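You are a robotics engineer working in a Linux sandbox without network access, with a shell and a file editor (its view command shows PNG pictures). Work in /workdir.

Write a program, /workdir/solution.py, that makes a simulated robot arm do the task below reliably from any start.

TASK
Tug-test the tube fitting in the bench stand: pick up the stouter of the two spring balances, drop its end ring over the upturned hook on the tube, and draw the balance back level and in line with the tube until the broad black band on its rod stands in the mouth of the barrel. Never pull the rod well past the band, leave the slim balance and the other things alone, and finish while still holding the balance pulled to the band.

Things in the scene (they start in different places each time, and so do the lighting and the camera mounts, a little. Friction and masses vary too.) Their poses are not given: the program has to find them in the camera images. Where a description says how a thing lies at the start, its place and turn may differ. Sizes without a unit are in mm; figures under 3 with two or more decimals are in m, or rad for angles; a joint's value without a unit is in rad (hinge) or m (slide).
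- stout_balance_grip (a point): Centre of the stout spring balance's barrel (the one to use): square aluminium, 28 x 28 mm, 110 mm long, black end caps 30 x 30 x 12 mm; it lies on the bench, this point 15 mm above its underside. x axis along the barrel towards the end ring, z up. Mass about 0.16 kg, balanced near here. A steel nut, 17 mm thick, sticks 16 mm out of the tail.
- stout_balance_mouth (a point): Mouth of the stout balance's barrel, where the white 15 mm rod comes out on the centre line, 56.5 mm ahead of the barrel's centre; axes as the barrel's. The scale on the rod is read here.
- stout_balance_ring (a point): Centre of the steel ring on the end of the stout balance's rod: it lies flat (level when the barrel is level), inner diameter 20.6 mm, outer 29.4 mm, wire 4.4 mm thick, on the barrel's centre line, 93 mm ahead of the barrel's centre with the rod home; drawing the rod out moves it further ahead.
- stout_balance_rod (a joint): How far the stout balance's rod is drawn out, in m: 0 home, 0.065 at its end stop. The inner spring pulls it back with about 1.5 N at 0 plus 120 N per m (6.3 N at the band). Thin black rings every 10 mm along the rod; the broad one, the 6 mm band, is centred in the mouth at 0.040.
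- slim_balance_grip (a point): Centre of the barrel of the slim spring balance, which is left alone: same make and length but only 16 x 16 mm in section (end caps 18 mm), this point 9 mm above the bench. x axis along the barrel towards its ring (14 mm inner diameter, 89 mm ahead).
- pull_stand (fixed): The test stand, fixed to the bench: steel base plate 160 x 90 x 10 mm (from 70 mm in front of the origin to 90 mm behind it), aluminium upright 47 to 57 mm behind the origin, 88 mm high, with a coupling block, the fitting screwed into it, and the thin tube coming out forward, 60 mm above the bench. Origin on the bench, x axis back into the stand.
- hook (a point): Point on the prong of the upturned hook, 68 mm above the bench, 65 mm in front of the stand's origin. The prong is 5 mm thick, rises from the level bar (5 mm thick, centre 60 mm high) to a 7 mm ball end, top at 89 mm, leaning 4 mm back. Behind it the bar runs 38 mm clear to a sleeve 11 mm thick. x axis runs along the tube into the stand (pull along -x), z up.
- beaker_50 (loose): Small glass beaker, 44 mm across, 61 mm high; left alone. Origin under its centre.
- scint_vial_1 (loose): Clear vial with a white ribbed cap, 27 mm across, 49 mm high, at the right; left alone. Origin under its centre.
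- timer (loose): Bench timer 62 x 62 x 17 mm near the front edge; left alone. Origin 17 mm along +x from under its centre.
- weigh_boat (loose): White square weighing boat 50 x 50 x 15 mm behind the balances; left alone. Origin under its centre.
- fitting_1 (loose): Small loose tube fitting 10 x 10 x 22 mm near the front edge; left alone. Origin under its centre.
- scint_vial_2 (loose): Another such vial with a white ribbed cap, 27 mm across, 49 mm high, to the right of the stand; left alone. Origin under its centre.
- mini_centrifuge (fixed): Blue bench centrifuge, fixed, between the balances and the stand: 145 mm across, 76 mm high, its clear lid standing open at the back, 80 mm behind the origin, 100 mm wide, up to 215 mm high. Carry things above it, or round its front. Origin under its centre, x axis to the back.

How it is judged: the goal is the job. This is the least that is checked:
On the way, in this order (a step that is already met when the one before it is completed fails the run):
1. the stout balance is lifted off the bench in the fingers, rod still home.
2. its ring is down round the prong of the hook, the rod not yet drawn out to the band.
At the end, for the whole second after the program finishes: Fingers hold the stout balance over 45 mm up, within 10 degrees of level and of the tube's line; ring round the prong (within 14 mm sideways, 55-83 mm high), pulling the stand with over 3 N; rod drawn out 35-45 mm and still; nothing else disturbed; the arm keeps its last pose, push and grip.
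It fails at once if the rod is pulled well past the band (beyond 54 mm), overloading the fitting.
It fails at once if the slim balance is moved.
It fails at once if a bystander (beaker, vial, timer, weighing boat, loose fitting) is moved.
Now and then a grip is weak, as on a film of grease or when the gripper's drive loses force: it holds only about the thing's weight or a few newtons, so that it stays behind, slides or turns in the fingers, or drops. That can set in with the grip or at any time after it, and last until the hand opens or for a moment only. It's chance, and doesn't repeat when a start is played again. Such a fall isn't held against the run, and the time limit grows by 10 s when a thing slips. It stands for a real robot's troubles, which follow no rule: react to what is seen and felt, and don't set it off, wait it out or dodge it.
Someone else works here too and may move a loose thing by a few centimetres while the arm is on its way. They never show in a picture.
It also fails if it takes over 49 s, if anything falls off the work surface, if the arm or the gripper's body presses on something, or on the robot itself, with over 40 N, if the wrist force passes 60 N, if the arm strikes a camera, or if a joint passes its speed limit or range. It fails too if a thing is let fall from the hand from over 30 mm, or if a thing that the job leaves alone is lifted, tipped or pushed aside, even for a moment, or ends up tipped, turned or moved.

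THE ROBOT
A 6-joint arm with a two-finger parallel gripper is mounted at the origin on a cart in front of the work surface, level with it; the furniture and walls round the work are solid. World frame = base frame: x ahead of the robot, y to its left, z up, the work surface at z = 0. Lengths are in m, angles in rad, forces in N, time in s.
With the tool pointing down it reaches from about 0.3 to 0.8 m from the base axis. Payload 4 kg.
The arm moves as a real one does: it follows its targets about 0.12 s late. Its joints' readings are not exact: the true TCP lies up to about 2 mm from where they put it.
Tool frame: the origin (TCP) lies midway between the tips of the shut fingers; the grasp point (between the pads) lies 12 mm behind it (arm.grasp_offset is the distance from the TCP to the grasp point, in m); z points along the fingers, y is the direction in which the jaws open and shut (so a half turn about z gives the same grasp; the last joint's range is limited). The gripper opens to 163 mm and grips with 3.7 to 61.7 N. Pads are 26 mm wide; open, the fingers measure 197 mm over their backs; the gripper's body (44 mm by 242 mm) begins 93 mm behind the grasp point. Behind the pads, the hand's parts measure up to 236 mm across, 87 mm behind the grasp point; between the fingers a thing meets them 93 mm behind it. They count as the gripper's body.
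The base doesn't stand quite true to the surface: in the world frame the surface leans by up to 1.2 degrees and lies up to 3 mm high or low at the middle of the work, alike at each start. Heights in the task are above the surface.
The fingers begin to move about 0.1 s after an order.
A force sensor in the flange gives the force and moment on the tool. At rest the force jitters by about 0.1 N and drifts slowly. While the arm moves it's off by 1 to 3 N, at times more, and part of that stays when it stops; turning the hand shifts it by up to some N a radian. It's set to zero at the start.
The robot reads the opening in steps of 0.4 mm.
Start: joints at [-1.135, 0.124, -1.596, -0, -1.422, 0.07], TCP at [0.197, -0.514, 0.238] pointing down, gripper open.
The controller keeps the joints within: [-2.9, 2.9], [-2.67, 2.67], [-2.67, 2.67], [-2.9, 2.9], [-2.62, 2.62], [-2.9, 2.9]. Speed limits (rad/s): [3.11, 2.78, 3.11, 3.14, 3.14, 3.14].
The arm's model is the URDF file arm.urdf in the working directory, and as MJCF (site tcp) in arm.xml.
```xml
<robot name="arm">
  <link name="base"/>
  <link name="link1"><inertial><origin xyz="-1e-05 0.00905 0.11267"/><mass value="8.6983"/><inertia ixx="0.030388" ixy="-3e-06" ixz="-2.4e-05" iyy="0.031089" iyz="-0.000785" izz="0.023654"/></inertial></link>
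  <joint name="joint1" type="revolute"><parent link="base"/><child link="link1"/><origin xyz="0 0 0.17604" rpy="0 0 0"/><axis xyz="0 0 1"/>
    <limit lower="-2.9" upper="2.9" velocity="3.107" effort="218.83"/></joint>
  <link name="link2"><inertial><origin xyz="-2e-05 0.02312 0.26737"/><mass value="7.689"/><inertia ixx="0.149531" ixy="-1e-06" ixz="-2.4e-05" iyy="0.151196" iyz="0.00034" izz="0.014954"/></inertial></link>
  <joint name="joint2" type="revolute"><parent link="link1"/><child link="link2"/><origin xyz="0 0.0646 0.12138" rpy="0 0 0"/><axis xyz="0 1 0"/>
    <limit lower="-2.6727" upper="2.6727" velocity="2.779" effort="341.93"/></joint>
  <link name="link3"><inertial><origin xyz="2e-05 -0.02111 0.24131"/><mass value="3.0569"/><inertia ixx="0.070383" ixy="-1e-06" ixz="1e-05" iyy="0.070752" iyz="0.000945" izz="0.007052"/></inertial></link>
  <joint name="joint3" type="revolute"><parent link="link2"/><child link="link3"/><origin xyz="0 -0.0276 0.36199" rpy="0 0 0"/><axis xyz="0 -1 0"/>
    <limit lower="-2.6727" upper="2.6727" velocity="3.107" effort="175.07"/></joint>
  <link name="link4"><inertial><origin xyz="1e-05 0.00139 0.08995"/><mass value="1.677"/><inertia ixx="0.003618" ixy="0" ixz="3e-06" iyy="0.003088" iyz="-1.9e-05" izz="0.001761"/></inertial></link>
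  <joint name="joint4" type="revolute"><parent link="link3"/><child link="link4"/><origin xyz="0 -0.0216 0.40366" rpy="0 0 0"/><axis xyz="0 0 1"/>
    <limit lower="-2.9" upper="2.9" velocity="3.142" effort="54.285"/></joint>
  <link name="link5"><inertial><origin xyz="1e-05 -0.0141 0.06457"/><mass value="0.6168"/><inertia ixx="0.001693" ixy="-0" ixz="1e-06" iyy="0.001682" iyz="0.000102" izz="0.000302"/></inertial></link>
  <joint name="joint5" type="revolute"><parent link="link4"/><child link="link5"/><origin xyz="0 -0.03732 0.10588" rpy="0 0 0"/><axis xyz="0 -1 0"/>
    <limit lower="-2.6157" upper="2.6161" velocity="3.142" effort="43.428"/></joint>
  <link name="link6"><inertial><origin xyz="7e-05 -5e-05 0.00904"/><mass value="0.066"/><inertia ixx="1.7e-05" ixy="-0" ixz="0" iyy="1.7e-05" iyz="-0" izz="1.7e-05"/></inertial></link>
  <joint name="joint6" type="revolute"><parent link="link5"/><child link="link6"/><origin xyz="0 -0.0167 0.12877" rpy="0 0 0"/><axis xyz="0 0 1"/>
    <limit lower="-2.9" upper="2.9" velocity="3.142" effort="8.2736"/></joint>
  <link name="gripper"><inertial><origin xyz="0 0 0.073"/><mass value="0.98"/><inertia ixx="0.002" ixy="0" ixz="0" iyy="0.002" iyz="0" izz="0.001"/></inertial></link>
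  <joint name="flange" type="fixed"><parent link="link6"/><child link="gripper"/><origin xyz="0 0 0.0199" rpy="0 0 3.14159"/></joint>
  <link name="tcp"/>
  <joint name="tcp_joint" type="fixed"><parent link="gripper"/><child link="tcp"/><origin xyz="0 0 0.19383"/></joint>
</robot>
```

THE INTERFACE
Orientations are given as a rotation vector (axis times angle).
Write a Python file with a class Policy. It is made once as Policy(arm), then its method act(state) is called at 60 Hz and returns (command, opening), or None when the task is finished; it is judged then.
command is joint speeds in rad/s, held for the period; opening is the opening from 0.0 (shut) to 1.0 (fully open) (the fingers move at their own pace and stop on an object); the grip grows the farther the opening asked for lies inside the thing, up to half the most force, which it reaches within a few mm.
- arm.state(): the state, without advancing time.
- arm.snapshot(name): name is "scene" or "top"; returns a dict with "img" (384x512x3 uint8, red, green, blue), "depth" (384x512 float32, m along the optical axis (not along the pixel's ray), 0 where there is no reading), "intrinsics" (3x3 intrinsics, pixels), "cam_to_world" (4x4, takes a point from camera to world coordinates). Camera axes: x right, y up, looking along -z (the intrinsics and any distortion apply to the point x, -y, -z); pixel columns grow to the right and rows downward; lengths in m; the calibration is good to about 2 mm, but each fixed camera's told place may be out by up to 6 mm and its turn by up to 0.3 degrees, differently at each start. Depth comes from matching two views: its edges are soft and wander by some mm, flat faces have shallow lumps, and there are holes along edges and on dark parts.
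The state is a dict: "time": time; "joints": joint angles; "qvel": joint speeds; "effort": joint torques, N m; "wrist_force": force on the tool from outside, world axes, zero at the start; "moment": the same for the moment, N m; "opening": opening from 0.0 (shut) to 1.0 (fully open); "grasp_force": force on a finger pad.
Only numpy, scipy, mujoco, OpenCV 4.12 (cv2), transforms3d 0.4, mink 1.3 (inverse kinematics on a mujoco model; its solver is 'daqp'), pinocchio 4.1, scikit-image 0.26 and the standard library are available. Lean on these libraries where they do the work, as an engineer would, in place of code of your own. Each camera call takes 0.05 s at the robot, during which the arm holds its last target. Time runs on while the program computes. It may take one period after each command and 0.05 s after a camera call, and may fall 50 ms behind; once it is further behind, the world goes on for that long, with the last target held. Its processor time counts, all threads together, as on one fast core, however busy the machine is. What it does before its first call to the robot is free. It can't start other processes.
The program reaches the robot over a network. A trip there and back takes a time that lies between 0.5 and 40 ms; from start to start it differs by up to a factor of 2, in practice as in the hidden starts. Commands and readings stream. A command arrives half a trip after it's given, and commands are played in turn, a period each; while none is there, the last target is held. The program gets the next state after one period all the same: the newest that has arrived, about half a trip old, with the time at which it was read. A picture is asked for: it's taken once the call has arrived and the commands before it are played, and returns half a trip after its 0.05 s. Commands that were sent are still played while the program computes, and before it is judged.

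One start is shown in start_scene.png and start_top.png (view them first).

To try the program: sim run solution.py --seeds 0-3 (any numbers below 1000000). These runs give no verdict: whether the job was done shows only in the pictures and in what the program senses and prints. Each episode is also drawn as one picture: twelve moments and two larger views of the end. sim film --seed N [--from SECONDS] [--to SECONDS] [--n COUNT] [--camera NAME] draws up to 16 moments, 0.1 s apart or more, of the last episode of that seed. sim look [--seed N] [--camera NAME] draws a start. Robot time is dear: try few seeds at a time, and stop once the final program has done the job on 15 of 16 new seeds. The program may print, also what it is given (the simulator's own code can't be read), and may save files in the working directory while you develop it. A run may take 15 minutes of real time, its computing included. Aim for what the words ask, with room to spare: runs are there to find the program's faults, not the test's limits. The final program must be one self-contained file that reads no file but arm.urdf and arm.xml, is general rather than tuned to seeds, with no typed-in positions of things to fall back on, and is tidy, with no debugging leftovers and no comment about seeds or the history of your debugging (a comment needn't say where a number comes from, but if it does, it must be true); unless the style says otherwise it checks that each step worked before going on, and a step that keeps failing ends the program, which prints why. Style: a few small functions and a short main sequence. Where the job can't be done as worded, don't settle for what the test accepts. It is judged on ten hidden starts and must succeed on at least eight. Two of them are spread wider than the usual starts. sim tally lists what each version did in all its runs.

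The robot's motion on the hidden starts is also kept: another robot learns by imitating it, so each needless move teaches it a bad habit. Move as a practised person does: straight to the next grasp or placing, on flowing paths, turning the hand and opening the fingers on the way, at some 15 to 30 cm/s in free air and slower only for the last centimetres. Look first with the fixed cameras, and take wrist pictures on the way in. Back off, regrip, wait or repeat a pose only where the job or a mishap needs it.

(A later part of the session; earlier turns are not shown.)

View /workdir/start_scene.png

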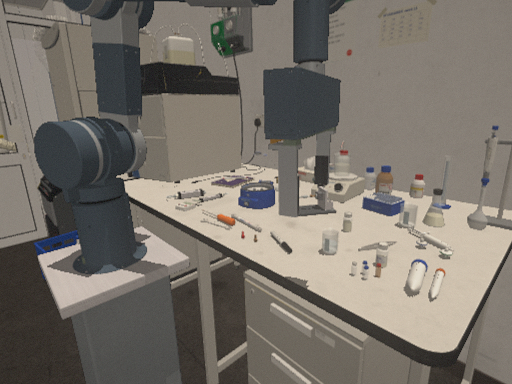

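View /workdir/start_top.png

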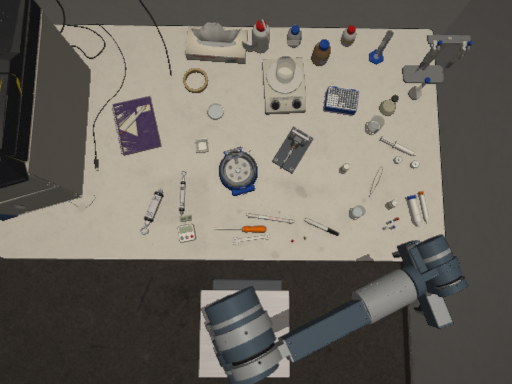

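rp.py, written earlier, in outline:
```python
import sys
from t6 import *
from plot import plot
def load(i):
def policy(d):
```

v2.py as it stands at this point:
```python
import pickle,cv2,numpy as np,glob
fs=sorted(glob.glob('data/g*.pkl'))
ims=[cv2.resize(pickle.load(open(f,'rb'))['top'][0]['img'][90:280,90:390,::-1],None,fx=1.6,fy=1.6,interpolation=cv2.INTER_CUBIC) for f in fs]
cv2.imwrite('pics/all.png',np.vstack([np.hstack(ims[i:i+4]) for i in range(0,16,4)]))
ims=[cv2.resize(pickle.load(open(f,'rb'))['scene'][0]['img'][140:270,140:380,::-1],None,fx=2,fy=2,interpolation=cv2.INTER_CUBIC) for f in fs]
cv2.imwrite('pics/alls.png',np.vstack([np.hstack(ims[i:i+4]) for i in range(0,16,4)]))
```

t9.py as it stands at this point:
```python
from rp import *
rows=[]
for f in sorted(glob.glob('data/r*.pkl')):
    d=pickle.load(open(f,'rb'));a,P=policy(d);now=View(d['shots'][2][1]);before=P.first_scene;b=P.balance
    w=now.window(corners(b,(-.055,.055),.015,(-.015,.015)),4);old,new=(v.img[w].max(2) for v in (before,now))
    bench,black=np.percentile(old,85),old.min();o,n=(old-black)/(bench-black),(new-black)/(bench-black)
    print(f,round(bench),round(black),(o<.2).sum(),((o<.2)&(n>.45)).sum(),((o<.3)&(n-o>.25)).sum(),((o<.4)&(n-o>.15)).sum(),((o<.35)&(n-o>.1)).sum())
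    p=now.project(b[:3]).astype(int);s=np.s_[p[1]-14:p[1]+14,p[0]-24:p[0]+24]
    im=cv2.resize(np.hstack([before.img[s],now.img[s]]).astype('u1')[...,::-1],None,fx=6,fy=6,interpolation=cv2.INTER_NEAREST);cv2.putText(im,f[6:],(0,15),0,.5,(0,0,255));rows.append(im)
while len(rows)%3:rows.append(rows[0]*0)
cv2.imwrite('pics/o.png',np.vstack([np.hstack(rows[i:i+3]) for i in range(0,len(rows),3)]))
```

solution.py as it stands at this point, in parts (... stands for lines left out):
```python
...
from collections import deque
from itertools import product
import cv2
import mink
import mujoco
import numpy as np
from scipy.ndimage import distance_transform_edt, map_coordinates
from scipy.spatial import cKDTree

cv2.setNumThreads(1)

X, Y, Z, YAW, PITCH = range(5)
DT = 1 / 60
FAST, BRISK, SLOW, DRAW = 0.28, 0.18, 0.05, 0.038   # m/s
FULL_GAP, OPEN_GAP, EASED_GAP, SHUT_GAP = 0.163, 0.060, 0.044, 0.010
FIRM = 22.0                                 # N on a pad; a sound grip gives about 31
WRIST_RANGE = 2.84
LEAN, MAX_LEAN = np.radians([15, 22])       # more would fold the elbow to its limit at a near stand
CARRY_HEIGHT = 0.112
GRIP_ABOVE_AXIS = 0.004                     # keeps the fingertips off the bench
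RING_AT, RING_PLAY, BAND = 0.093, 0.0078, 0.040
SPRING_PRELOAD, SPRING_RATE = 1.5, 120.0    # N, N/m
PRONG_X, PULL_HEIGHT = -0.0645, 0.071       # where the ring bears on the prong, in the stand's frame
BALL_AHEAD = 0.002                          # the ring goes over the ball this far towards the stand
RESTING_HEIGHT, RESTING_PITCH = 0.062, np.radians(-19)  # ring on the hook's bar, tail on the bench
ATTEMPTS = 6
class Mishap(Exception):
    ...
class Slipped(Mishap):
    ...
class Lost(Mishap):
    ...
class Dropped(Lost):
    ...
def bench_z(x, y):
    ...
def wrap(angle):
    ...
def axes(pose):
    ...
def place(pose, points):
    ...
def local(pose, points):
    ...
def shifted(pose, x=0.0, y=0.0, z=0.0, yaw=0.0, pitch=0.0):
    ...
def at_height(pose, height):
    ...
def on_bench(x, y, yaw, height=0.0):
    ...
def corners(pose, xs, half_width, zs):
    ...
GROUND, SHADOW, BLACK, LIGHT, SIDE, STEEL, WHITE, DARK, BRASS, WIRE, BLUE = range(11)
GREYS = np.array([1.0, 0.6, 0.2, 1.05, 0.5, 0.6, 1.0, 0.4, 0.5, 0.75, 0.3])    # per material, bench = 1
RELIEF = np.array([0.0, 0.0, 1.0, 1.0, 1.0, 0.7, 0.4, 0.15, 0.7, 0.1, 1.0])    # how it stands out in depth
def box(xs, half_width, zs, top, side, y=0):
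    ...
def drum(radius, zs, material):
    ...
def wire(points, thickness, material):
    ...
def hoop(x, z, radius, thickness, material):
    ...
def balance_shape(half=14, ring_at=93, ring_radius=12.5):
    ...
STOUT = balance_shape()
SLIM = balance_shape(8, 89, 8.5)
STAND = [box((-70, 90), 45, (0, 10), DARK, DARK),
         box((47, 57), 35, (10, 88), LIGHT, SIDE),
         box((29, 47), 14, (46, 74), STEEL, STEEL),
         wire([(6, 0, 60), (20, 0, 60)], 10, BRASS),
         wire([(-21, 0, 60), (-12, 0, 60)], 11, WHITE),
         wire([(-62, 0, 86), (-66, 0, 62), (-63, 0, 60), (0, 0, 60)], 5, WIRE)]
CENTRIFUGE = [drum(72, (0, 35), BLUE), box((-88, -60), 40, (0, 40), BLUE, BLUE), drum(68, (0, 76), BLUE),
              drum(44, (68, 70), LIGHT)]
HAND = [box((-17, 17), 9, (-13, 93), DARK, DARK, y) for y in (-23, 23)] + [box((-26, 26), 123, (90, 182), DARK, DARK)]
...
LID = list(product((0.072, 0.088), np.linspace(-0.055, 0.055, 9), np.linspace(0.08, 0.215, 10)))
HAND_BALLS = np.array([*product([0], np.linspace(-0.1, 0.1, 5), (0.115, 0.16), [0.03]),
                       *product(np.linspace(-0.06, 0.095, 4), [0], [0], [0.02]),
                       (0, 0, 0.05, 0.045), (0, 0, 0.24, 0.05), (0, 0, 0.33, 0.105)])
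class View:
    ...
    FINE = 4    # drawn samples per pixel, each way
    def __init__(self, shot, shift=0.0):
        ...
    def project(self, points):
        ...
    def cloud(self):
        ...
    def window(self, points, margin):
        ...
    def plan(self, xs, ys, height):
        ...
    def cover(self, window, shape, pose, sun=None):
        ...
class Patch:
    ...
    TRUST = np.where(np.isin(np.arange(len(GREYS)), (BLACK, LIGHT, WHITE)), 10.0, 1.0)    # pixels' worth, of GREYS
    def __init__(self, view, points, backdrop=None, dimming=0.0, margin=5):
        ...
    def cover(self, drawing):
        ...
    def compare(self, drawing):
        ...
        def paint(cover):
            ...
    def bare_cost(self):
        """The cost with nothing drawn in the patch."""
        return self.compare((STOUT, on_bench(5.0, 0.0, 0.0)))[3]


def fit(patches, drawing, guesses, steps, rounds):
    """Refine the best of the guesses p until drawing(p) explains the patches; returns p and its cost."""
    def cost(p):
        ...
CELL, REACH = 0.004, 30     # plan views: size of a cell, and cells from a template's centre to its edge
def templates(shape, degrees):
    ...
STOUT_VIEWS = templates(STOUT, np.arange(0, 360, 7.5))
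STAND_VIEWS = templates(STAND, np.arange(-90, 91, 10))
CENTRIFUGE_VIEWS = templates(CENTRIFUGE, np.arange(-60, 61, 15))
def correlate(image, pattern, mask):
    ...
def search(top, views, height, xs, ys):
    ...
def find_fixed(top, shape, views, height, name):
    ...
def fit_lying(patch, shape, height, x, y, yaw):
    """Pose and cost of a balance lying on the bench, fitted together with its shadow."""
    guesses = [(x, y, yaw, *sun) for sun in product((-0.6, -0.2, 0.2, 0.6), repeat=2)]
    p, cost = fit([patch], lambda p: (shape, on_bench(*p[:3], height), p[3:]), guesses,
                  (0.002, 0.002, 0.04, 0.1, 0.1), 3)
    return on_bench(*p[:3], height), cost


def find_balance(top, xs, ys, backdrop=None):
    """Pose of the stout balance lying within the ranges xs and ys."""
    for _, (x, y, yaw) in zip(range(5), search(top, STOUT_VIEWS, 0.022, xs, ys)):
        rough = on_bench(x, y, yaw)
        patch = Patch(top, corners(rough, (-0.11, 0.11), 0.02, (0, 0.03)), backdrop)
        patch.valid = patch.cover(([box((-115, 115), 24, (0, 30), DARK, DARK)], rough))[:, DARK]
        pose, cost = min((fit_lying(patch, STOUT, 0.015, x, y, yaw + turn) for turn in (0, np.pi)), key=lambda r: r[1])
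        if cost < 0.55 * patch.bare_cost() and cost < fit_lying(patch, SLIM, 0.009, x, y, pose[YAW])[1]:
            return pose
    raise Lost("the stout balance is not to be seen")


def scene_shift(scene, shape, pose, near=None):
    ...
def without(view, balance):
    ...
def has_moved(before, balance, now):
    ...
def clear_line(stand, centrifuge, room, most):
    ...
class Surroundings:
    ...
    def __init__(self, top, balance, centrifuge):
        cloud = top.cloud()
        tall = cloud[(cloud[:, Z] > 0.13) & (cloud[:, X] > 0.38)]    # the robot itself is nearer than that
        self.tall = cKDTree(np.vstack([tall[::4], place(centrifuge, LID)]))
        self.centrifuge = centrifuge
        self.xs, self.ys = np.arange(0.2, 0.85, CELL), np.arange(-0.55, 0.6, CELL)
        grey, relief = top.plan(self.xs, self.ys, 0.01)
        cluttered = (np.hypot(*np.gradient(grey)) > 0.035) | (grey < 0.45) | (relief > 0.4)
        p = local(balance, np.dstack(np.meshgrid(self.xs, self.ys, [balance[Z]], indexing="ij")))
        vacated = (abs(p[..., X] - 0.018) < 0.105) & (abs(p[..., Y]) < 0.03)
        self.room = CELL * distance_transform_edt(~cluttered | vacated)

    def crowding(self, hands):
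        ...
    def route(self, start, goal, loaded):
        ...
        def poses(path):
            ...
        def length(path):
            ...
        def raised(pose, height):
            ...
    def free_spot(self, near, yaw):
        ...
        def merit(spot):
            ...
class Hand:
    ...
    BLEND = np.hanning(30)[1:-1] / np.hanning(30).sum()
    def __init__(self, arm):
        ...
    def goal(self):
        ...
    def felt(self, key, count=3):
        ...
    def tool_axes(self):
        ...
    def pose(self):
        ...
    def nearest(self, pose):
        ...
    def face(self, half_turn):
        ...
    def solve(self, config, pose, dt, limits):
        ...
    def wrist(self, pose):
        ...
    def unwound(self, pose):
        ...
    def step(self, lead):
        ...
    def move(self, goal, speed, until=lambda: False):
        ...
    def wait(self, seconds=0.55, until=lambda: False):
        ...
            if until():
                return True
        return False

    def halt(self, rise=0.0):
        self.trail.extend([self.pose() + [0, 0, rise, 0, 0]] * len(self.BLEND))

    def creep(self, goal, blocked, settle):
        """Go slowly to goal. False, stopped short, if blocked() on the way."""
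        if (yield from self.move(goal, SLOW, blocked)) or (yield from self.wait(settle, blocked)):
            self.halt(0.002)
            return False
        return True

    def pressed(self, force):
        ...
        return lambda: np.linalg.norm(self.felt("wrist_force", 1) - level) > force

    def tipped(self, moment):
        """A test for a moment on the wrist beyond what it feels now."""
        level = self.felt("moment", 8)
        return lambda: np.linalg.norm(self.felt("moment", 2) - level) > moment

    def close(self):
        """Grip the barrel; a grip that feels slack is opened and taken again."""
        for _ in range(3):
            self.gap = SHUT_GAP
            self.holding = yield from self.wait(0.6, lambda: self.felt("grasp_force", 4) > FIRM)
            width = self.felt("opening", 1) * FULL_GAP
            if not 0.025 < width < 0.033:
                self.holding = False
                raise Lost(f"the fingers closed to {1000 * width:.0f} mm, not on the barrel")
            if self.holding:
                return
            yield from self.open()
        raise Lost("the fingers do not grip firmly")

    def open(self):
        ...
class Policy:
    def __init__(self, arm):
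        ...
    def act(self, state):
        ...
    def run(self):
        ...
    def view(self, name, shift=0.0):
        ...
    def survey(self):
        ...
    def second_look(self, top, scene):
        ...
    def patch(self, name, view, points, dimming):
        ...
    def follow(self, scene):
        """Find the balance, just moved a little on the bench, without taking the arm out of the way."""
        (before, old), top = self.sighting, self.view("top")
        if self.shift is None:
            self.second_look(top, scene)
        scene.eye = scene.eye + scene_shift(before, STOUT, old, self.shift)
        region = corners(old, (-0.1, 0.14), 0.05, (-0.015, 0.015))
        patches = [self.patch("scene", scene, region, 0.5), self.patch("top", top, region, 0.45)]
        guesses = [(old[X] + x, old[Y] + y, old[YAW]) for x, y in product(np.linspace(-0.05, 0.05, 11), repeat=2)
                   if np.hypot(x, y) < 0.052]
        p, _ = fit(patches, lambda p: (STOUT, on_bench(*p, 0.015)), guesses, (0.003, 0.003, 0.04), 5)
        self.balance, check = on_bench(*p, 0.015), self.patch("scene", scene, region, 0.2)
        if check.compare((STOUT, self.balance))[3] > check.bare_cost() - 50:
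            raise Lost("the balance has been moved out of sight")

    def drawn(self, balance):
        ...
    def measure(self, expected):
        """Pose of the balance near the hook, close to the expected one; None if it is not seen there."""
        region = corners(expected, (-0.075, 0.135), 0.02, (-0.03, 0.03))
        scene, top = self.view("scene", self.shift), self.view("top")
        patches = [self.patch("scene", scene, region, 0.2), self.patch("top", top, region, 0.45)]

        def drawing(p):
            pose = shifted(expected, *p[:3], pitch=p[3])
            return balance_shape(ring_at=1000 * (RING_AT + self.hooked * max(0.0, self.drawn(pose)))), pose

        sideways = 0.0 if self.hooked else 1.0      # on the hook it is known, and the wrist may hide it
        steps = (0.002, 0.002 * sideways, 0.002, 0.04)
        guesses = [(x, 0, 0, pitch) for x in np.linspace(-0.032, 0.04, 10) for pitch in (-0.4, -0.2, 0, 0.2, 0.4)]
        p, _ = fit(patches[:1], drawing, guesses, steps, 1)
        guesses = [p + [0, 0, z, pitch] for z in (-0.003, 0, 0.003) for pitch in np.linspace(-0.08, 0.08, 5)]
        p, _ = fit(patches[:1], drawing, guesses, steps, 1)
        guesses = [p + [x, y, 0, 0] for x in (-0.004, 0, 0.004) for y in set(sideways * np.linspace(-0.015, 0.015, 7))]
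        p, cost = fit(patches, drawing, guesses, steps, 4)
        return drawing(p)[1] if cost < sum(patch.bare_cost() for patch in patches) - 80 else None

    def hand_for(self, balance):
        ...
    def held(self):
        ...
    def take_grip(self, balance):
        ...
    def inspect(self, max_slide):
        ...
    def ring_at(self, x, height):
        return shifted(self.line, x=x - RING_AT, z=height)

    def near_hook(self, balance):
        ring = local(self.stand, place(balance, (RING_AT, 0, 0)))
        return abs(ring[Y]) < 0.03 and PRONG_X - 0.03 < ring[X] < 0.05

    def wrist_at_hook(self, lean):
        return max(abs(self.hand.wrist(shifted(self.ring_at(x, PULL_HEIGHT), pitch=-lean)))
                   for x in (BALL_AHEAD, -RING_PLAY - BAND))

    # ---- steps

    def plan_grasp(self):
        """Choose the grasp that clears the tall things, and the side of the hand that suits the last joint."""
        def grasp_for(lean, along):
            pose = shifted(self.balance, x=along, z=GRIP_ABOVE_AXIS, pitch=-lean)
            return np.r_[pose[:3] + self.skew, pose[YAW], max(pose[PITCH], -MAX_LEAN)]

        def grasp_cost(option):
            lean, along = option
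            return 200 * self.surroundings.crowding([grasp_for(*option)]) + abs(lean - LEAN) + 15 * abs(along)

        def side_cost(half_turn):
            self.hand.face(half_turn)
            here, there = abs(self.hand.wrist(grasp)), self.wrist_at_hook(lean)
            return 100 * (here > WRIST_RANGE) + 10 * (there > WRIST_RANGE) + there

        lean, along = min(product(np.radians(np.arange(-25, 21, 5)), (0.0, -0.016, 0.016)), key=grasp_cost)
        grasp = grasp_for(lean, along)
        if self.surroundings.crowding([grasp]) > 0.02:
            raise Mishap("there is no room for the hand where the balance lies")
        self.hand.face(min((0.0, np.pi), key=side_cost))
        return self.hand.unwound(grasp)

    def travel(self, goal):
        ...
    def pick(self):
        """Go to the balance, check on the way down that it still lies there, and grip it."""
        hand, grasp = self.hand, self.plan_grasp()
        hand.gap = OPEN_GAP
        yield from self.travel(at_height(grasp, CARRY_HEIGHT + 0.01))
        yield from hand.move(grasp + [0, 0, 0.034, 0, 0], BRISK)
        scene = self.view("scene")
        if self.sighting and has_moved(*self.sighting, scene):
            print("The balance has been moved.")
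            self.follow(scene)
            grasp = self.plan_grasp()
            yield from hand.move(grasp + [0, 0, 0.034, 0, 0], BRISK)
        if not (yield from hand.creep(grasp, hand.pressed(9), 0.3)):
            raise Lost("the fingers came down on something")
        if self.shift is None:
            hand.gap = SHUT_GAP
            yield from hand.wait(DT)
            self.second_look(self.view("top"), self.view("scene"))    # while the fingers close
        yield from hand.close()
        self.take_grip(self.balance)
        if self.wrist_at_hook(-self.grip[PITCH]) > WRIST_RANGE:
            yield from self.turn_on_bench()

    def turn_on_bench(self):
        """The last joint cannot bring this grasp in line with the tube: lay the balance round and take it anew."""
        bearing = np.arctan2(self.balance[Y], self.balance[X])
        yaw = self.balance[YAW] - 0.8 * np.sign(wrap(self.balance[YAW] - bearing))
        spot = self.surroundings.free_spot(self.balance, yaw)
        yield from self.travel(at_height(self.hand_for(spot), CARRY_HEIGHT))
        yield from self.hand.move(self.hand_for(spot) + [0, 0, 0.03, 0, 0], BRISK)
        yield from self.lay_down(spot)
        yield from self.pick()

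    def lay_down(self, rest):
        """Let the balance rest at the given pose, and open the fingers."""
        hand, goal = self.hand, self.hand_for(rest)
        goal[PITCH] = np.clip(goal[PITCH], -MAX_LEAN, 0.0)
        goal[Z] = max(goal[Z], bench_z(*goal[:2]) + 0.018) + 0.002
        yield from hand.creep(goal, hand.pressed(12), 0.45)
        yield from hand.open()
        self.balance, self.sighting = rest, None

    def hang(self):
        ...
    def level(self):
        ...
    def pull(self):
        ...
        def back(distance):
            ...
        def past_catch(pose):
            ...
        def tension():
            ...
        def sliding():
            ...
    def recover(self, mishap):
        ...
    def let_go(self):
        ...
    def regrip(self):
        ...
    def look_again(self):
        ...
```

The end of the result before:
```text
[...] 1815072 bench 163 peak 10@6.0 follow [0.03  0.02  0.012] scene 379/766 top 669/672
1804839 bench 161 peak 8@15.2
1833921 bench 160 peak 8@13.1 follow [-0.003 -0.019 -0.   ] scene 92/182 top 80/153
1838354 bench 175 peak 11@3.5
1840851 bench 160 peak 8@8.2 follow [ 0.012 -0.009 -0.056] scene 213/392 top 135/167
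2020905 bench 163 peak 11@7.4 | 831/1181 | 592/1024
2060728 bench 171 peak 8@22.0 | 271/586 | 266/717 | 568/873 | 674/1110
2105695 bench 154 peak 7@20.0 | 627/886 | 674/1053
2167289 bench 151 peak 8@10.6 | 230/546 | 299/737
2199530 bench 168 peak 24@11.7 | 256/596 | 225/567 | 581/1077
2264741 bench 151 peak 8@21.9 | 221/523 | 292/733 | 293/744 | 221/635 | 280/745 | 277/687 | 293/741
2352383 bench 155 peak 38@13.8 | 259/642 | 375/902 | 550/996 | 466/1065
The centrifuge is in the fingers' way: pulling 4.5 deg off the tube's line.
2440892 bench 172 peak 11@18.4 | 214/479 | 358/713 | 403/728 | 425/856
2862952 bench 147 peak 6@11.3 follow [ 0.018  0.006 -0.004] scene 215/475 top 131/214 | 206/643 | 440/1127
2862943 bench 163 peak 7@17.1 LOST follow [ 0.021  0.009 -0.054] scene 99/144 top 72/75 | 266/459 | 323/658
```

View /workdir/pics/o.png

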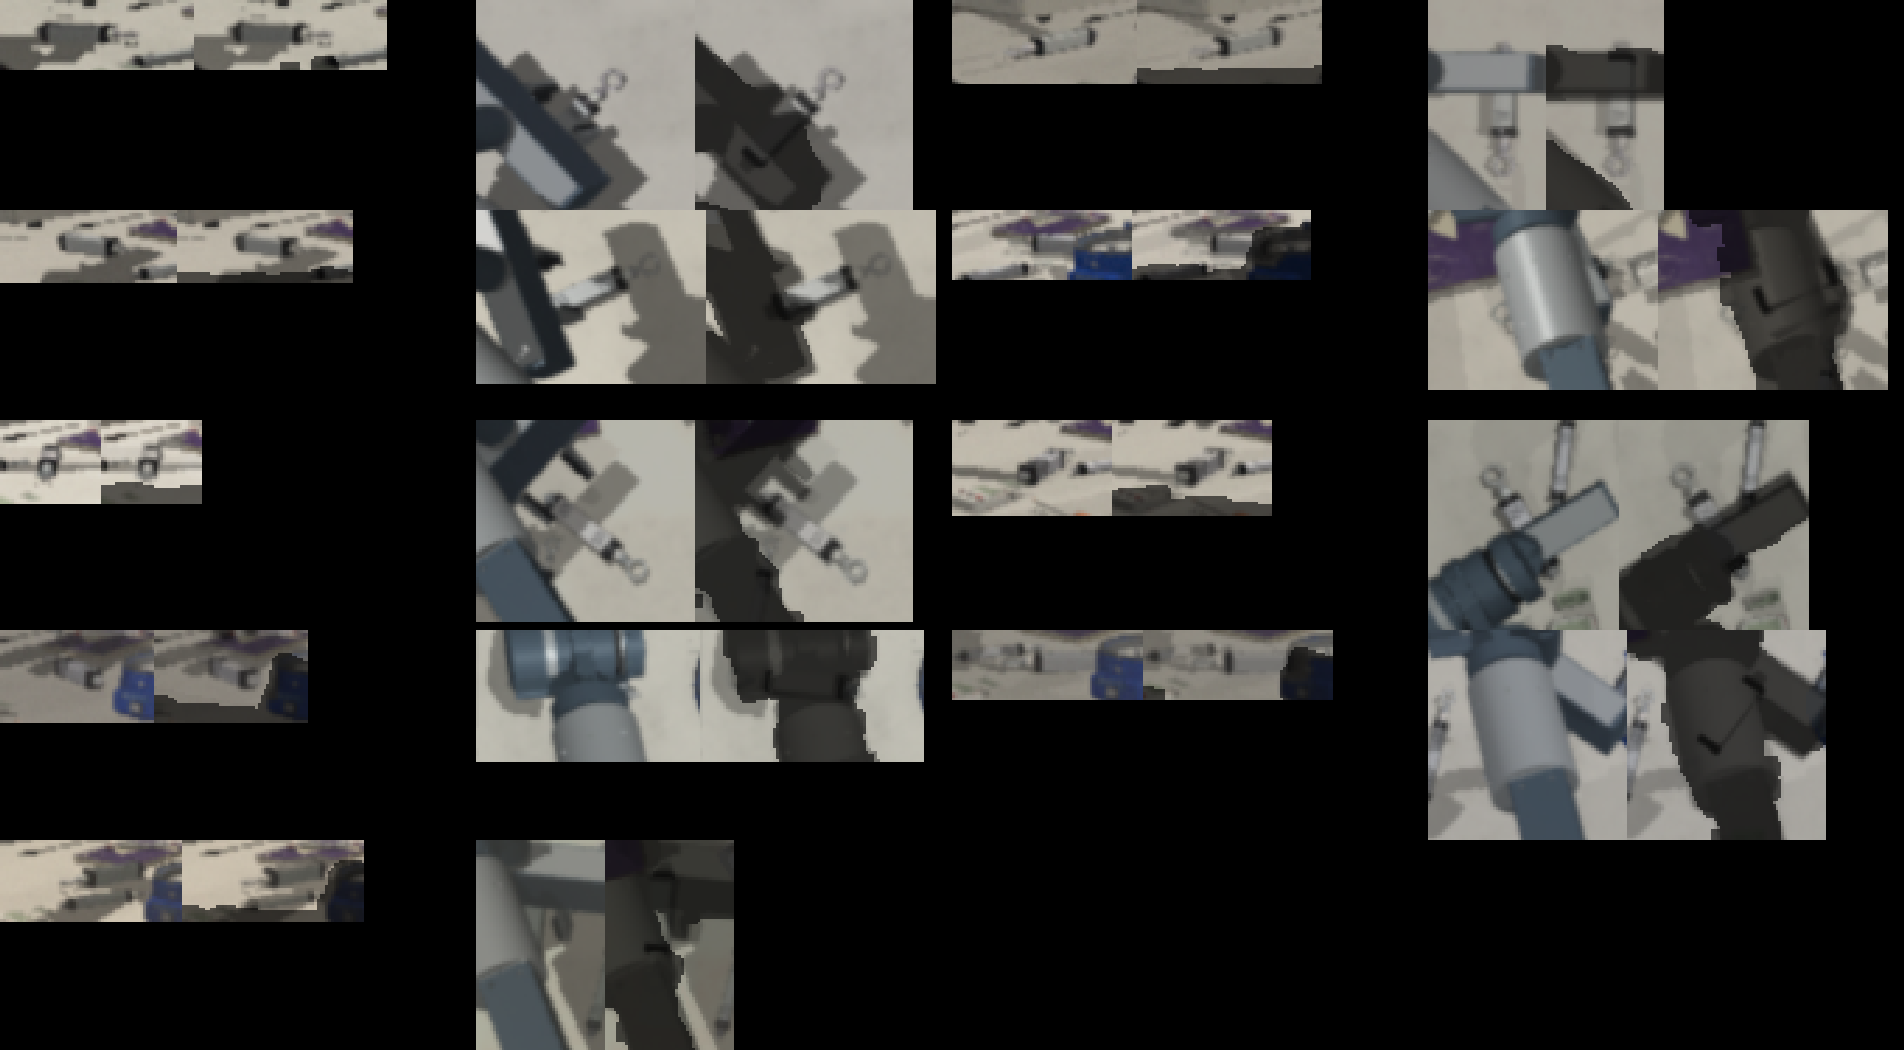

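```bash
cd /workdir && cat > t17.py <<'E'
from rp import *
d=load(2862943);a,P=policy(d);sh=d['shots'];P.backdrops=d['back'];P.shift=d['shift'];print(P.shift)
m=d['meas'][0];a.shot={n:s for n,s,_ in sh[m['k']:m['k']+2]};P.hand.pose=lambda:m['hand'];P.hooked=False
rng=np.random.default_rng(0);rows=[]
for i in range(14):
    e=shifted(m['e'],*rng.normal(size=3)*[.003,.003,.001]);r=P.measure(e);pa,dr,(p,c)=spy.last
    print(local(m['e'],dr(p)[1][:3])*1000,np.degrees(dr(p)[1][4]),round(c),round(sum(q.bare_cost() for q in pa)))
    if i<2:rows.append(np.hstack(show()))
cv2.imwrite('pics/o.png',cv2.resize(np.clip(np.vstack(rows),0,255).astype('u1')[...,::-1],None,fx=5,fy=5,interpolation=cv2.INTER_NEAREST))
d=load(1303341);a,P=policy(d);t,ps=track(d,P)
F=np.array([l[0]['wrist_force'] for l in d['log']]);M=np.array([l[0]['moment'] for l in d['log']]);k=np.linalg.norm(F,axis=1).argmax()
R=axes(np.r_[0,0,0,ps[k,3],0])
for j in range(k-10,k+16):print(round(t[j],2),(F[j]-F[k-20:k-12].mean(0))@R,(M[j]-M[k-20:k-12].mean(0))@R,round(ps[j,2]*1000,1))
E
python t17.py; ls -t pics/*211*
```

View /workdir/pics/o.png

```text
[ 0.002 -0.001  0.003]
[-5.062 -5.356  0.612] -1.3027615844090839 265 459
    cost [(224, 327), (41, 133)]
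[-4.273 -5.07   0.794] -1.2372983234053052 264 458
    cost [(233, 327), (31, 131)]
[-4.367 -4.95   0.351] -1.4322933640796172 264 457
[-4.276 -5.151  0.437] -1.3107114316825283 292 485
[-35.037   1.838  -7.592] -10.09686324222992 450 498
[-4.216 -5.229  0.448] -1.3314839944792236 291 482
[-4.622 -5.409  0.38 ] -1.4613608827057465 264 457
[-4.276 -5.152  0.476] -1.2789699673191144 236 429
[-4.605 -5.194  0.402] -1.601772765656632 262 457
[-4.161 -5.075  0.431] -1.3096582940865433 292 485
[-4.192 -5.009  0.486] -1.1344416154947305 291 485
[-4.713 -5.182  0.494] -1.298404740593011 262 459
[-4.172 -5.106  0.496] -1.2586608632632816 292 485
[-4.578 -4.887  0.669] -1.0807099777694031 229 428
4.49 [ 1.21  -1.595 -1.454] [ 0.005 -0.028  0.025] 53.5
4.51 [ 0.373 -2.036 -0.14 ] [-0.019 -0.006  0.024] 52.1
4.53 [-0.178 -2.043  0.212] [-0.03   0.016  0.003] 50.8
4.54 [-0.086 -1.268  0.628] [-0.021  0.01   0.002] 49.7
4.56 [ 0.112 -1.171  0.023] [ 0.002  0.002 -0.   ] 48.7
4.58 [ 0.264 -1.766  0.645] [-0.028  0.013  0.004] 47.8
4.59 [-0.183 -2.021  0.671] [-0.04   0.019 -0.007] 47.0
4.61 [-1.883 -2.858  5.871] [0.033 0.059 0.009] 46.3
4.62 [-6.675 -4.347 21.431] [0.287 0.261 0.088] 45.9
4.64 [-8.222 -4.588 32.114] [0.558 0.21  0.158] 45.7
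4.66 [-10.992  -5.916  40.963] [0.752 0.239 0.216] 45.5
4.68 [-10.119  -4.965  41.108] [0.847 0.212 0.238] 45.5
4.69 [-9.84  -5.185 35.475] [0.65  0.303 0.189] 45.5
4.71 [-7.948 -4.604 27.378] [0.456 0.213 0.119] 45.6
4.72 [-4.764 -3.453 18.12 ] [0.283 0.105 0.076] 45.8
4.74 [-3.074 -2.636 10.728] [0.141 0.093 0.039] 46.0
4.76 [-1.265 -2.183  5.239] [0.077 0.032 0.007] 46.2
4.78 [-0.391 -0.527  1.657] [ 0.212 -0.009  0.029] 46.5
4.79 [ 0.229 -1.504  0.38 ] [-0.006 -0.009 -0.003] 46.7
4.81 [-0.066 -1.186 -0.446] [ 0.019  0.015 -0.011] 46.9
4.82 [-0.004 -0.406 -0.445] [ 0.041 -0.01  -0.015] 47.2
4.84 [ 0.479 -0.461 -0.696] [ 0.059 -0.014 -0.011] 47.4
4.86 [ 0.37  -0.772 -0.771] [ 0.041 -0.019 -0.009] 47.7
4.88 [ 0.404 -0.371 -0.99 ] [ 0.049 -0.016 -0.021] 48.0
4.89 [ 0.517 -0.237 -1.084] [ 0.046 -0.001 -0.018] 48.4
4.91 [ 0.46  -0.141 -1.344] [ 0.041 -0.007 -0.014] 48.9
pics/film_79_211.png
pics/part_14_211.png
pics/part_2_211.png
pics/film_73_211.png
```

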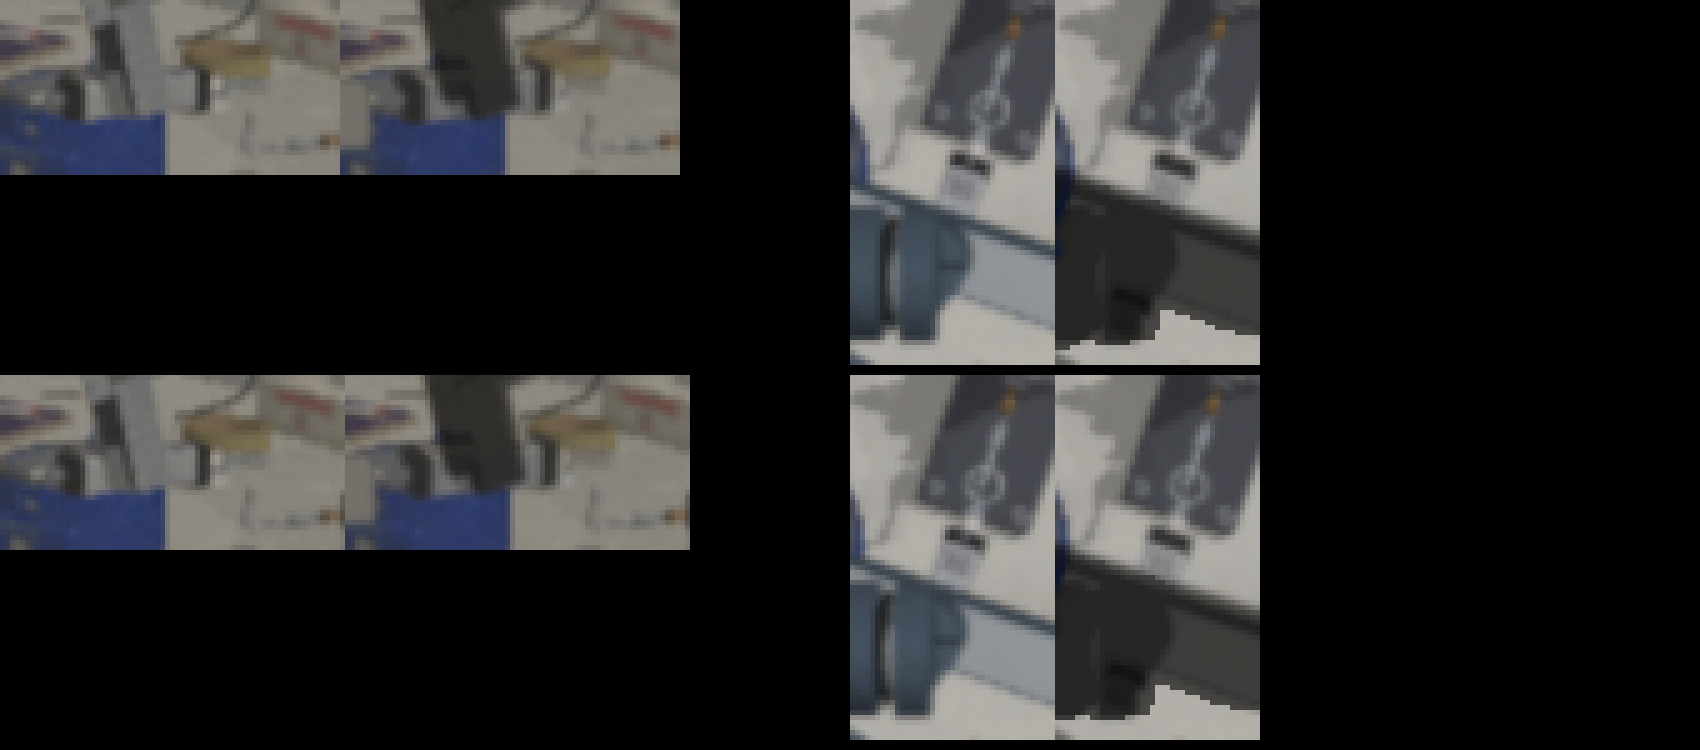

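```bash
cd /workdir && cp solution.py v22.py && cat > ed.py <<'E'
s=open('solution.py').read()
def R(a,b):
    global s
    assert s.count(a)==1,(s.count(a),a)
    s=s.replace(a,b)
R("""FULL_GAP, OPEN_GAP, EASED_GAP, SHUT_GAP = 0.163, 0.060, 0.044, 0.010
""","""FULL_GAP, OPEN_GAP, EASED_GAP, TIGHT_GAP, SHUT_GAP = 0.163, 0.060, 0.044, 0.038, 0.010
BARREL, FINGER = 0.028, 0.017               # their thickness
""")
R('''    """Pose and cost of a balance lying on the bench, fitted together with its shadow."""
    guesses = [(x, y, yaw, *sun) for sun in product((-0.6, -0.2, 0.2, 0.6), repeat=2)]
    p, cost = fit([patch], lambda p: (shape, on_bench(*p[:3], height), p[3:]), guesses,
                  (0.002, 0.002, 0.04, 0.1, 0.1), 3)
    return on_bench(*p[:3], height), cost
''','''    """Drawing of a balance lying on the bench, fitted together with its shadow."""
    def drawing(p):
        return shape, on_bench(*p[:3], height), p[3:]

    guesses = [(x, y, yaw, *sun) for sun in product((-0.6, -0.2, 0.2, 0.6), repeat=2)]
    return drawing(fit([patch], drawing, guesses, (0.002, 0.002, 0.04, 0.1, 0.1), 3)[0])
''')
R('''    """Pose of the stout balance lying within the ranges xs and ys."""
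    for _, (x, y, yaw) in zip(range(5), search(top, STOUT_VIEWS, 0.022, xs, ys)):
        rough = on_bench(x, y, yaw)
        patch = Patch(top, corners(rough, (-0.11, 0.11), 0.02, (0, 0.03)), backdrop)
        patch.valid = patch.cover(([box((-115, 115), 24, (0, 30), DARK, DARK)], rough))[:, DARK]
        pose, cost = min((fit_lying(patch, STOUT, 0.015, x, y, yaw + turn) for turn in (0, np.pi)), key=lambda r: r[1])
        if cost < 0.55 * patch.bare_cost() and cost < fit_lying(patch, SLIM, 0.009, x, y, pose[YAW])[1]:
            return pose
''','''    """Pose of the stout balance lying within the ranges xs and ys; it must explain both a barrel and a ring."""
    def strip(pose, ends, half_width):
        patch = Patch(top, corners(pose, (-0.11, 0.11), 0.02, (-0.015, 0.015)), backdrop)
        patch.valid = patch.cover(([box(ends, half_width, (-15, 15), DARK, DARK)], pose))[:, DARK]
        return patch

    def doubt(drawing):
        pose = drawing[1]
        return strip(pose, (-72, 72), 24).unexplained(drawing) + strip(pose, (74, 112), 18).unexplained(drawing)

    for _, (x, y, yaw) in zip(range(5), search(top, STOUT_VIEWS, 0.022, xs, ys)):
        patch = strip(on_bench(x, y, yaw, 0.015), (-115, 115), 24)
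        stout = min((fit_lying(patch, STOUT, 0.015, x, y, yaw + turn) for turn in (0, np.pi)), key=doubt)
        slim = fit_lying(patch, SLIM, 0.009, x, y, stout[1][YAW])
        if doubt(stout) < 1.4 and patch.unexplained(stout) < 1.2 * patch.unexplained(slim):
            return stout[1]
''')
R('''        return self.compare((STOUT, on_bench(5.0, 0.0, 0.0)))[3]
''','''        return self.compare((STOUT, on_bench(5.0, 0.0, 0.0)))[3]

    def unexplained(self, drawing):
        """The share of the bare cost that the drawing leaves; near 1 if there was little to explain."""
        return (self.compare(drawing)[3] + 5) / (self.bare_cost() + 5)
''')
R('''        cluttered = (np.hypot(*np.gradient(grey)) > 0.035) | (grey < 0.45) | (relief > 0.4)
        p = local(balance, np.dstack(np.meshgrid(self.xs, self.ys, [balance[Z]], indexing="ij")))
        vacated = (abs(p[..., X] - 0.018) < 0.105) & (abs(p[..., Y]) < 0.03)
        self.room = CELL * distance_transform_edt(~cluttered | vacated)
''','''        lines = cv2.morphologyEx(grey, cv2.MORPH_BLACKHAT, cv2.getStructuringElement(cv2.MORPH_ELLIPSE, (5, 5)))
        grid = np.dstack(np.meshgrid(self.xs, self.ys, [balance[Z]], indexing="ij"))
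        p = local(balance, grid)
        vacated = (abs(p[..., X] - 0.018) < 0.105) & (abs(p[..., Y]) < 0.035)
        cluttered = ((lines > 0.05) | (grey < 0.45) | (relief > 0.4)) & ~vacated
        self.clutter, self.room = grid[cluttered], CELL * distance_transform_edt(~cluttered)

    def safe_gap(self, grasp):
        """The widest opening at which fingers that pass the barrel on both sides also miss its neighbours."""
        along, across, _ = abs(local(np.r_[grasp[:4], 0], self.clutter)).T
        return min(OPEN_GAP, np.min(across + 2 * np.maximum(0.0, along - 0.02)) + BARREL / 2 - FINGER - 0.002)
''')
R('''    def creep(self, goal, blocked, settle):
        """Go slowly to goal. False, stopped short, if blocked() on the way."""
        if (yield from self.move(goal, SLOW, blocked))''','''    def creep(self, goal, blocked, settle, speed=SLOW):
        """Go slowly to goal. False, stopped short, if blocked() on the way."""
        if (yield from self.move(goal, speed, blocked))''')
R('''    def close(self):
''','''    def struck_side(self):
        """Direction from the grasp point to the fingertip that has just come down on something."""
        before, peak, R = self.states[0], max(self.states, key=lambda state: state["wrist_force"][Z]), axes(self.goal)
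        force, moment = ((peak[key] - before[key]) @ R for key in ("wrist_force", "moment"))
        return R[:, Y] * np.sign(moment[X] - TOOL_LENGTH * force[Y])

    def close(self):
''')
R("WRIST_RANGE = 2.84\n","WRIST_RANGE, TOOL_LENGTH = 2.84, 0.194\n")
R('''        self.balance, check = on_bench(*p, 0.015), self.patch("scene", scene, region, 0.2)
        if check.compare((STOUT, self.balance))[3] > check.bare_cost() - 50:
''','''        self.balance = on_bench(*p, 0.015)
        if self.patch("scene", scene, region, 0.2).unexplained((STOUT, self.balance)) > 0.8:
''')
R('''        guesses = [p + [x, y, 0, 0] for x in (-0.004, 0, 0.004) for y in set(sideways * np.linspace(-0.015, 0.015, 7))]
''','''        guesses = [start + [x, y, 0, 0] for start in (p, np.zeros(4)) for x in (-0.005, 0, 0.005)
                   for y in set(sideways * np.linspace(-0.015, 0.015, 7))]
''')
R('''    def wrist_at_hook(self, lean):
        return max(abs(self.hand.wrist(shifted(self.ring_at(x, PULL_HEIGHT), pitch=-lean)))
                   for x in (BALL_AHEAD, -RING_PLAY - BAND))
''','''    def pull_ends(self, lean):
        """The hand's poses at the start and the end of the pull."""
        return [shifted(self.ring_at(x, PULL_HEIGHT), pitch=-lean) for x in (BALL_AHEAD, -RING_PLAY - BAND)]

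    def wrist_at_hook(self, lean):
        return max(abs(self.hand.wrist(pose)) for pose in self.pull_ends(lean))

    def suits_hook(self, lean):
        """Whether the pull can be made with this grasp, going by the last joint and the centrifuge's lid."""
        crowding, usual = (self.surroundings.crowding(self.pull_ends(angle)[:1]) for angle in (lean, LEAN))
        return self.wrist_at_hook(lean) < WRIST_RANGE and crowding < usual + 0.012
''')
R('''        """Choose the grasp that clears the tall things, and the side of the hand that suits the last joint."""''',
  '''        """Choose a grasp and an opening that clear the other things, and the hand's side that suits the last joint."""''')
R('''            return 200 * self.surroundings.crowding([grasp_for(*option)]) + abs(lean - LEAN) + 15 * abs(along)
''','''            return (200 * self.surroundings.crowding([grasp_for(*option)]) + 4000 * (OPEN_GAP - gaps[along]) ** 2
                    + abs(lean - LEAN) + 15 * abs(along))
''')
R('''        lean, along = min(product(np.radians(np.arange(-25, 21, 5)), (0.0, -0.016, 0.016)), key=grasp_cost)
        grasp = grasp_for(lean, along)
''','''        gaps = {x: self.surroundings.safe_gap(shifted(self.balance, x=x)) for x in np.linspace(-0.024, 0.024, 5)}
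        lean, along = min(product(np.radians(np.arange(-25, 21, 5)), gaps), key=grasp_cost)
        grasp, self.hand.gap = grasp_for(lean, along), max(gaps[along], TIGHT_GAP)
''')
R('''        hand.gap = OPEN_GAP
        yield from self.travel(at_height(grasp''','''        yield from self.travel(at_height(grasp''')
R('''        if not (yield from hand.creep(grasp, hand.pressed(9), 0.3)):
''','''        if not (yield from hand.creep(grasp, hand.pressed(9), 0.3, SLOW * hand.gap / OPEN_GAP)):
            yield from hand.wait(0.1)
            self.skew = self.skew + 0.006 * hand.struck_side()
''')
R('''        if self.wrist_at_hook(-self.grip[PITCH]) > WRIST_RANGE:
''','''        if not self.suits_hook(-self.grip[PITCH]):
''')
R('''"""The last joint cannot bring this grasp in line with the tube: lay the balance round and take it anew."""''',
  '''"""This grasp cannot be brought in line with the tube: lay the balance round and take it anew."""''')
R("np.clip(goal[PITCH], -MAX_LEAN, 0.0)","np.clip(goal[PITCH], -MAX_LEAN, 0.0 if self.hooked else MAX_LEAN)")
open('solution.py','w').write(s)
E
python ed.py && awk 'length>120{print FILENAME":"FNR}' solution.py
cat > t18.py <<'E'
from rp import *
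import re,os
import v22
for k,f in enumerate(sorted(glob.glob('data/g*.pkl'))):
    d=pickle.load(open(f,'rb'))
    for j in (0,1):
        a=A();a.st=d['state'];a.shot={n:d[n][j] for n in ('top','scene')};P=Policy(a);t=time.time();P.survey();t1=time.time()-t;t=time.time();g=P.plan_grasp();t2=time.time()-t
        if j==0 or k>15:print(k,P.balance[[0,1,3]],'along',round(local(P.balance,g[:3])[0]*1000),'gap',round(P.hand.gap*1000),[round(1000*P.surroundings.safe_gap(shifted(P.balance,x=x))) for x in (-.024,0,.024)],'lean',round(np.degrees(g[4])),P.suits_hook(-g[4]),[round(P.surroundings.crowding(P.pull_ends(l)[:1]),3) for l in (LEAN,0,-.44)],round(t1,2),round(t2,2))
print('look_again pictures')
for f in sorted(glob.glob('data/r*.pkl'),key=os.path.getmtime)[-39:]:
    i=int(re.findall(r'\d+',f)[0]);d=load(i);sh=d['shots']
    for k in range(2,len(sh)-1):
        st=sh[k][2]
        if sh[k][0]=='top' and sh[k+1][0]=='scene' and sh[k+1][2]['time']-st['time']<.1 and st['opening']>.3 and 'top' in d['back']:
            a,P=policy(d);P.hand.states.append(st)
            if P.hand.pose()[2]<.16:continue
            o=[]
            for m in (S,v22):
                try:o.append(m.find_balance(View(sh[k][1]),(.28,.8),(-.45,.56),d['back']['top'])[[0,1,3]])
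                except Exception as e:o.append(str(e))
            print(i,st['time'],*o)
E
python t18.py
```

```text
0 [0.439 0.252 6.19 ] along 0 gap 56 [60, 56, 56] lean -16 True [np.float64(0.0), np.float64(0.0), np.float64(0.0)] 0.54 0.01
1 [0.431 0.404 0.421] along 0 gap 60 [60, 60, 60] lean -16 True [np.float64(0.0), np.float64(0.0), np.float64(0.0)] 0.59 0.01
2 [0.416 0.387 5.494] along 0 gap 60 [60, 60, 60] lean -16 True [np.float64(0.0), np.float64(0.0), np.float64(0.0)] 0.58 0.01
3 [0.514 0.411 5.099] along 0 gap 60 [60, 60, 60] lean -10 True [np.float64(0.0), np.float64(0.0), np.float64(0.0)] 0.49 0.01
The centrifuge is in the fingers' way: pulling 4.5 deg off the tube's line.
4 [0.49  0.279 6.192] along 0 gap 60 [60, 60, 60] lean -16 True [np.float64(0.0), np.float64(0.004), np.float64(0.036)] 0.52 0.01
The centrifuge is in the fingers' way: pulling 4.5 deg off the tube's line.
5 [0.437 0.138 1.616] along 0 gap 60 [60, 60, 60] lean -15 True [np.float64(0.0), np.float64(0.0), np.float64(0.0)] 0.47 0.01
6 [0.52  0.308 6.058] along 0 gap 60 [60, 60, 60] lean -16 True [np.float64(0.0), np.float64(0.0), np.float64(0.0)] 0.46 0.01
7 [0.567 0.292 3.306] along 0 gap 60 [60, 60, 60] lean -14 True [np.float64(0.0), np.float64(0.0), np.float64(0.0)] 0.49 0.01
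8 [0.574 0.348 4.047] along -24 gap 44 [44, 40, 42] lean -14 False [np.float64(0.0), np.float64(0.0), np.float64(0.0)] 0.52 0.01
9 [0.512 0.174 1.322] along 0 gap 60 [60, 60, 60] lean 5 True [np.float64(0.0), np.float64(0.0), np.float64(0.0)] 0.43 0.01
10 [0.543 0.309 1.208] along 0 gap 60 [60, 60, 60] lean -15 True [np.float64(0.0), np.float64(0.0), np.float64(0.0)] 0.53 0.01
11 [0.606 0.216 3.804] along 0 gap 60 [60, 60, 60] lean -14 True [np.float64(0.0), np.float64(0.0), np.float64(0.0)] 0.58 0.01
12 [0.479 0.251 1.399] along 0 gap 60 [60, 60, 60] lean -15 True [np.float64(0.0), np.float64(0.0), np.float64(0.0)] 0.55 0.01
13 [0.485 0.351 1.222] along 0 gap 60 [60, 60, 60] lean -15 True [np.float64(0.02), np.float64(0.015), np.float64(0.022)] 0.51 0.01
14 [0.428 0.306 1.962] along 0 gap 60 [60, 60, 60] lean -15 True [np.float64(0.0), np.float64(0.0), np.float64(0.0)] 0.57 0.01
15 [0.468 0.289 4.848] along 0 gap 60 [60, 60, 60] lean -15 True [np.float64(0.0), np.float64(0.0), np.float64(0.0)] 0.52 0.01
16 [0.648 0.158 2.967] along 24 gap 38 [44, 32, 33] lean 21 True [np.float64(0.0), np.float64(0.0), np.float64(0.0)] 0.45 0.01
16 [0.648 0.158 2.967] along 24 gap 38 [44, 32, 33] lean 26 True [np.float64(0.0), np.float64(0.0), np.float64(0.0)] 0.51 0.01
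17 [0.626 0.186 1.85 ] along 24 gap 49 [44, 45, 49] lean -10 True [np.float64(0.0), np.float64(0.0), np.float64(0.0)] 0.48 0.01
17 [0.629 0.186 1.848] along 24 gap 46 [42, 43, 46] lean -10 True [np.float64(0.0), np.float64(0.0), np.float64(0.0)] 0.52 0.01
18 [0.548 0.197 2.568] along 0 gap 60 [60, 60, 60] lean -14 True [np.float64(0.0), np.float64(0.0), np.float64(0.008)] 0.62 0.01
18 [0.548 0.196 2.579] along 0 gap 60 [60, 60, 60] lean -14 True [np.float64(0.0), np.float64(0.0), np.float64(0.008)] 0.59 0.01
19 [0.442 0.236 0.547] along -12 gap 56 [60, 43, 42] lean -16 True [np.float64(0.0), np.float64(0.0), np.float64(0.0)] 0.54 0.01
19 [0.442 0.236 0.548] along -12 gap 56 [60, 43, 43] lean -16 True [np.float64(0.0), np.float64(0.0), np.float64(0.0)] 0.54 0.01
look_again pictures
727998 6.4083 [0.403 0.408 5.502] [0.403 0.408 5.502]
727961 6.7667 [0.529 0.402 8.234] [0.53  0.401 5.103]
1037069 13.175 [ 0.519 -0.17   5.683] [ 0.519 -0.17   5.683]
1303341 6.8917 [0.521 0.309 6.053] [0.521 0.309 6.052]
1350579 12.9667 [ 0.497 -0.11   5.837] [ 0.497 -0.11   5.837]
1441085 14.05 [ 0.497 -0.135  5.803] [ 0.497 -0.135  5.809]
1488948 13.1917 [0.455 0.132 6.758] [0.455 0.132 6.758]
1537383 9.2917 [0.428 0.076 5.917] [0.428 0.077 5.916]
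1537383 20.4333 [ 0.543 -0.132  5.703] [ 0.543 -0.132  5.703]
1804758 7.0583 [0.57  0.251 7.786] [0.57  0.251 7.786]
2060728 13.7917 [ 0.55  -0.165  5.738] [ 0.55  -0.165  5.738]
2105695 9.6833 [0.543 0.31  4.83 ] [0.543 0.31  4.83 ]
2264741 14.0417 [ 0.544 -0.098  5.671] [ 0.544 -0.098  5.671]
The centrifuge is in the fingers' way: pulling 4.5 deg off the tube's line.
2862943 6.7167 [0.569 0.205 2.59 ] [0.569 0.205 2.59 ]
```

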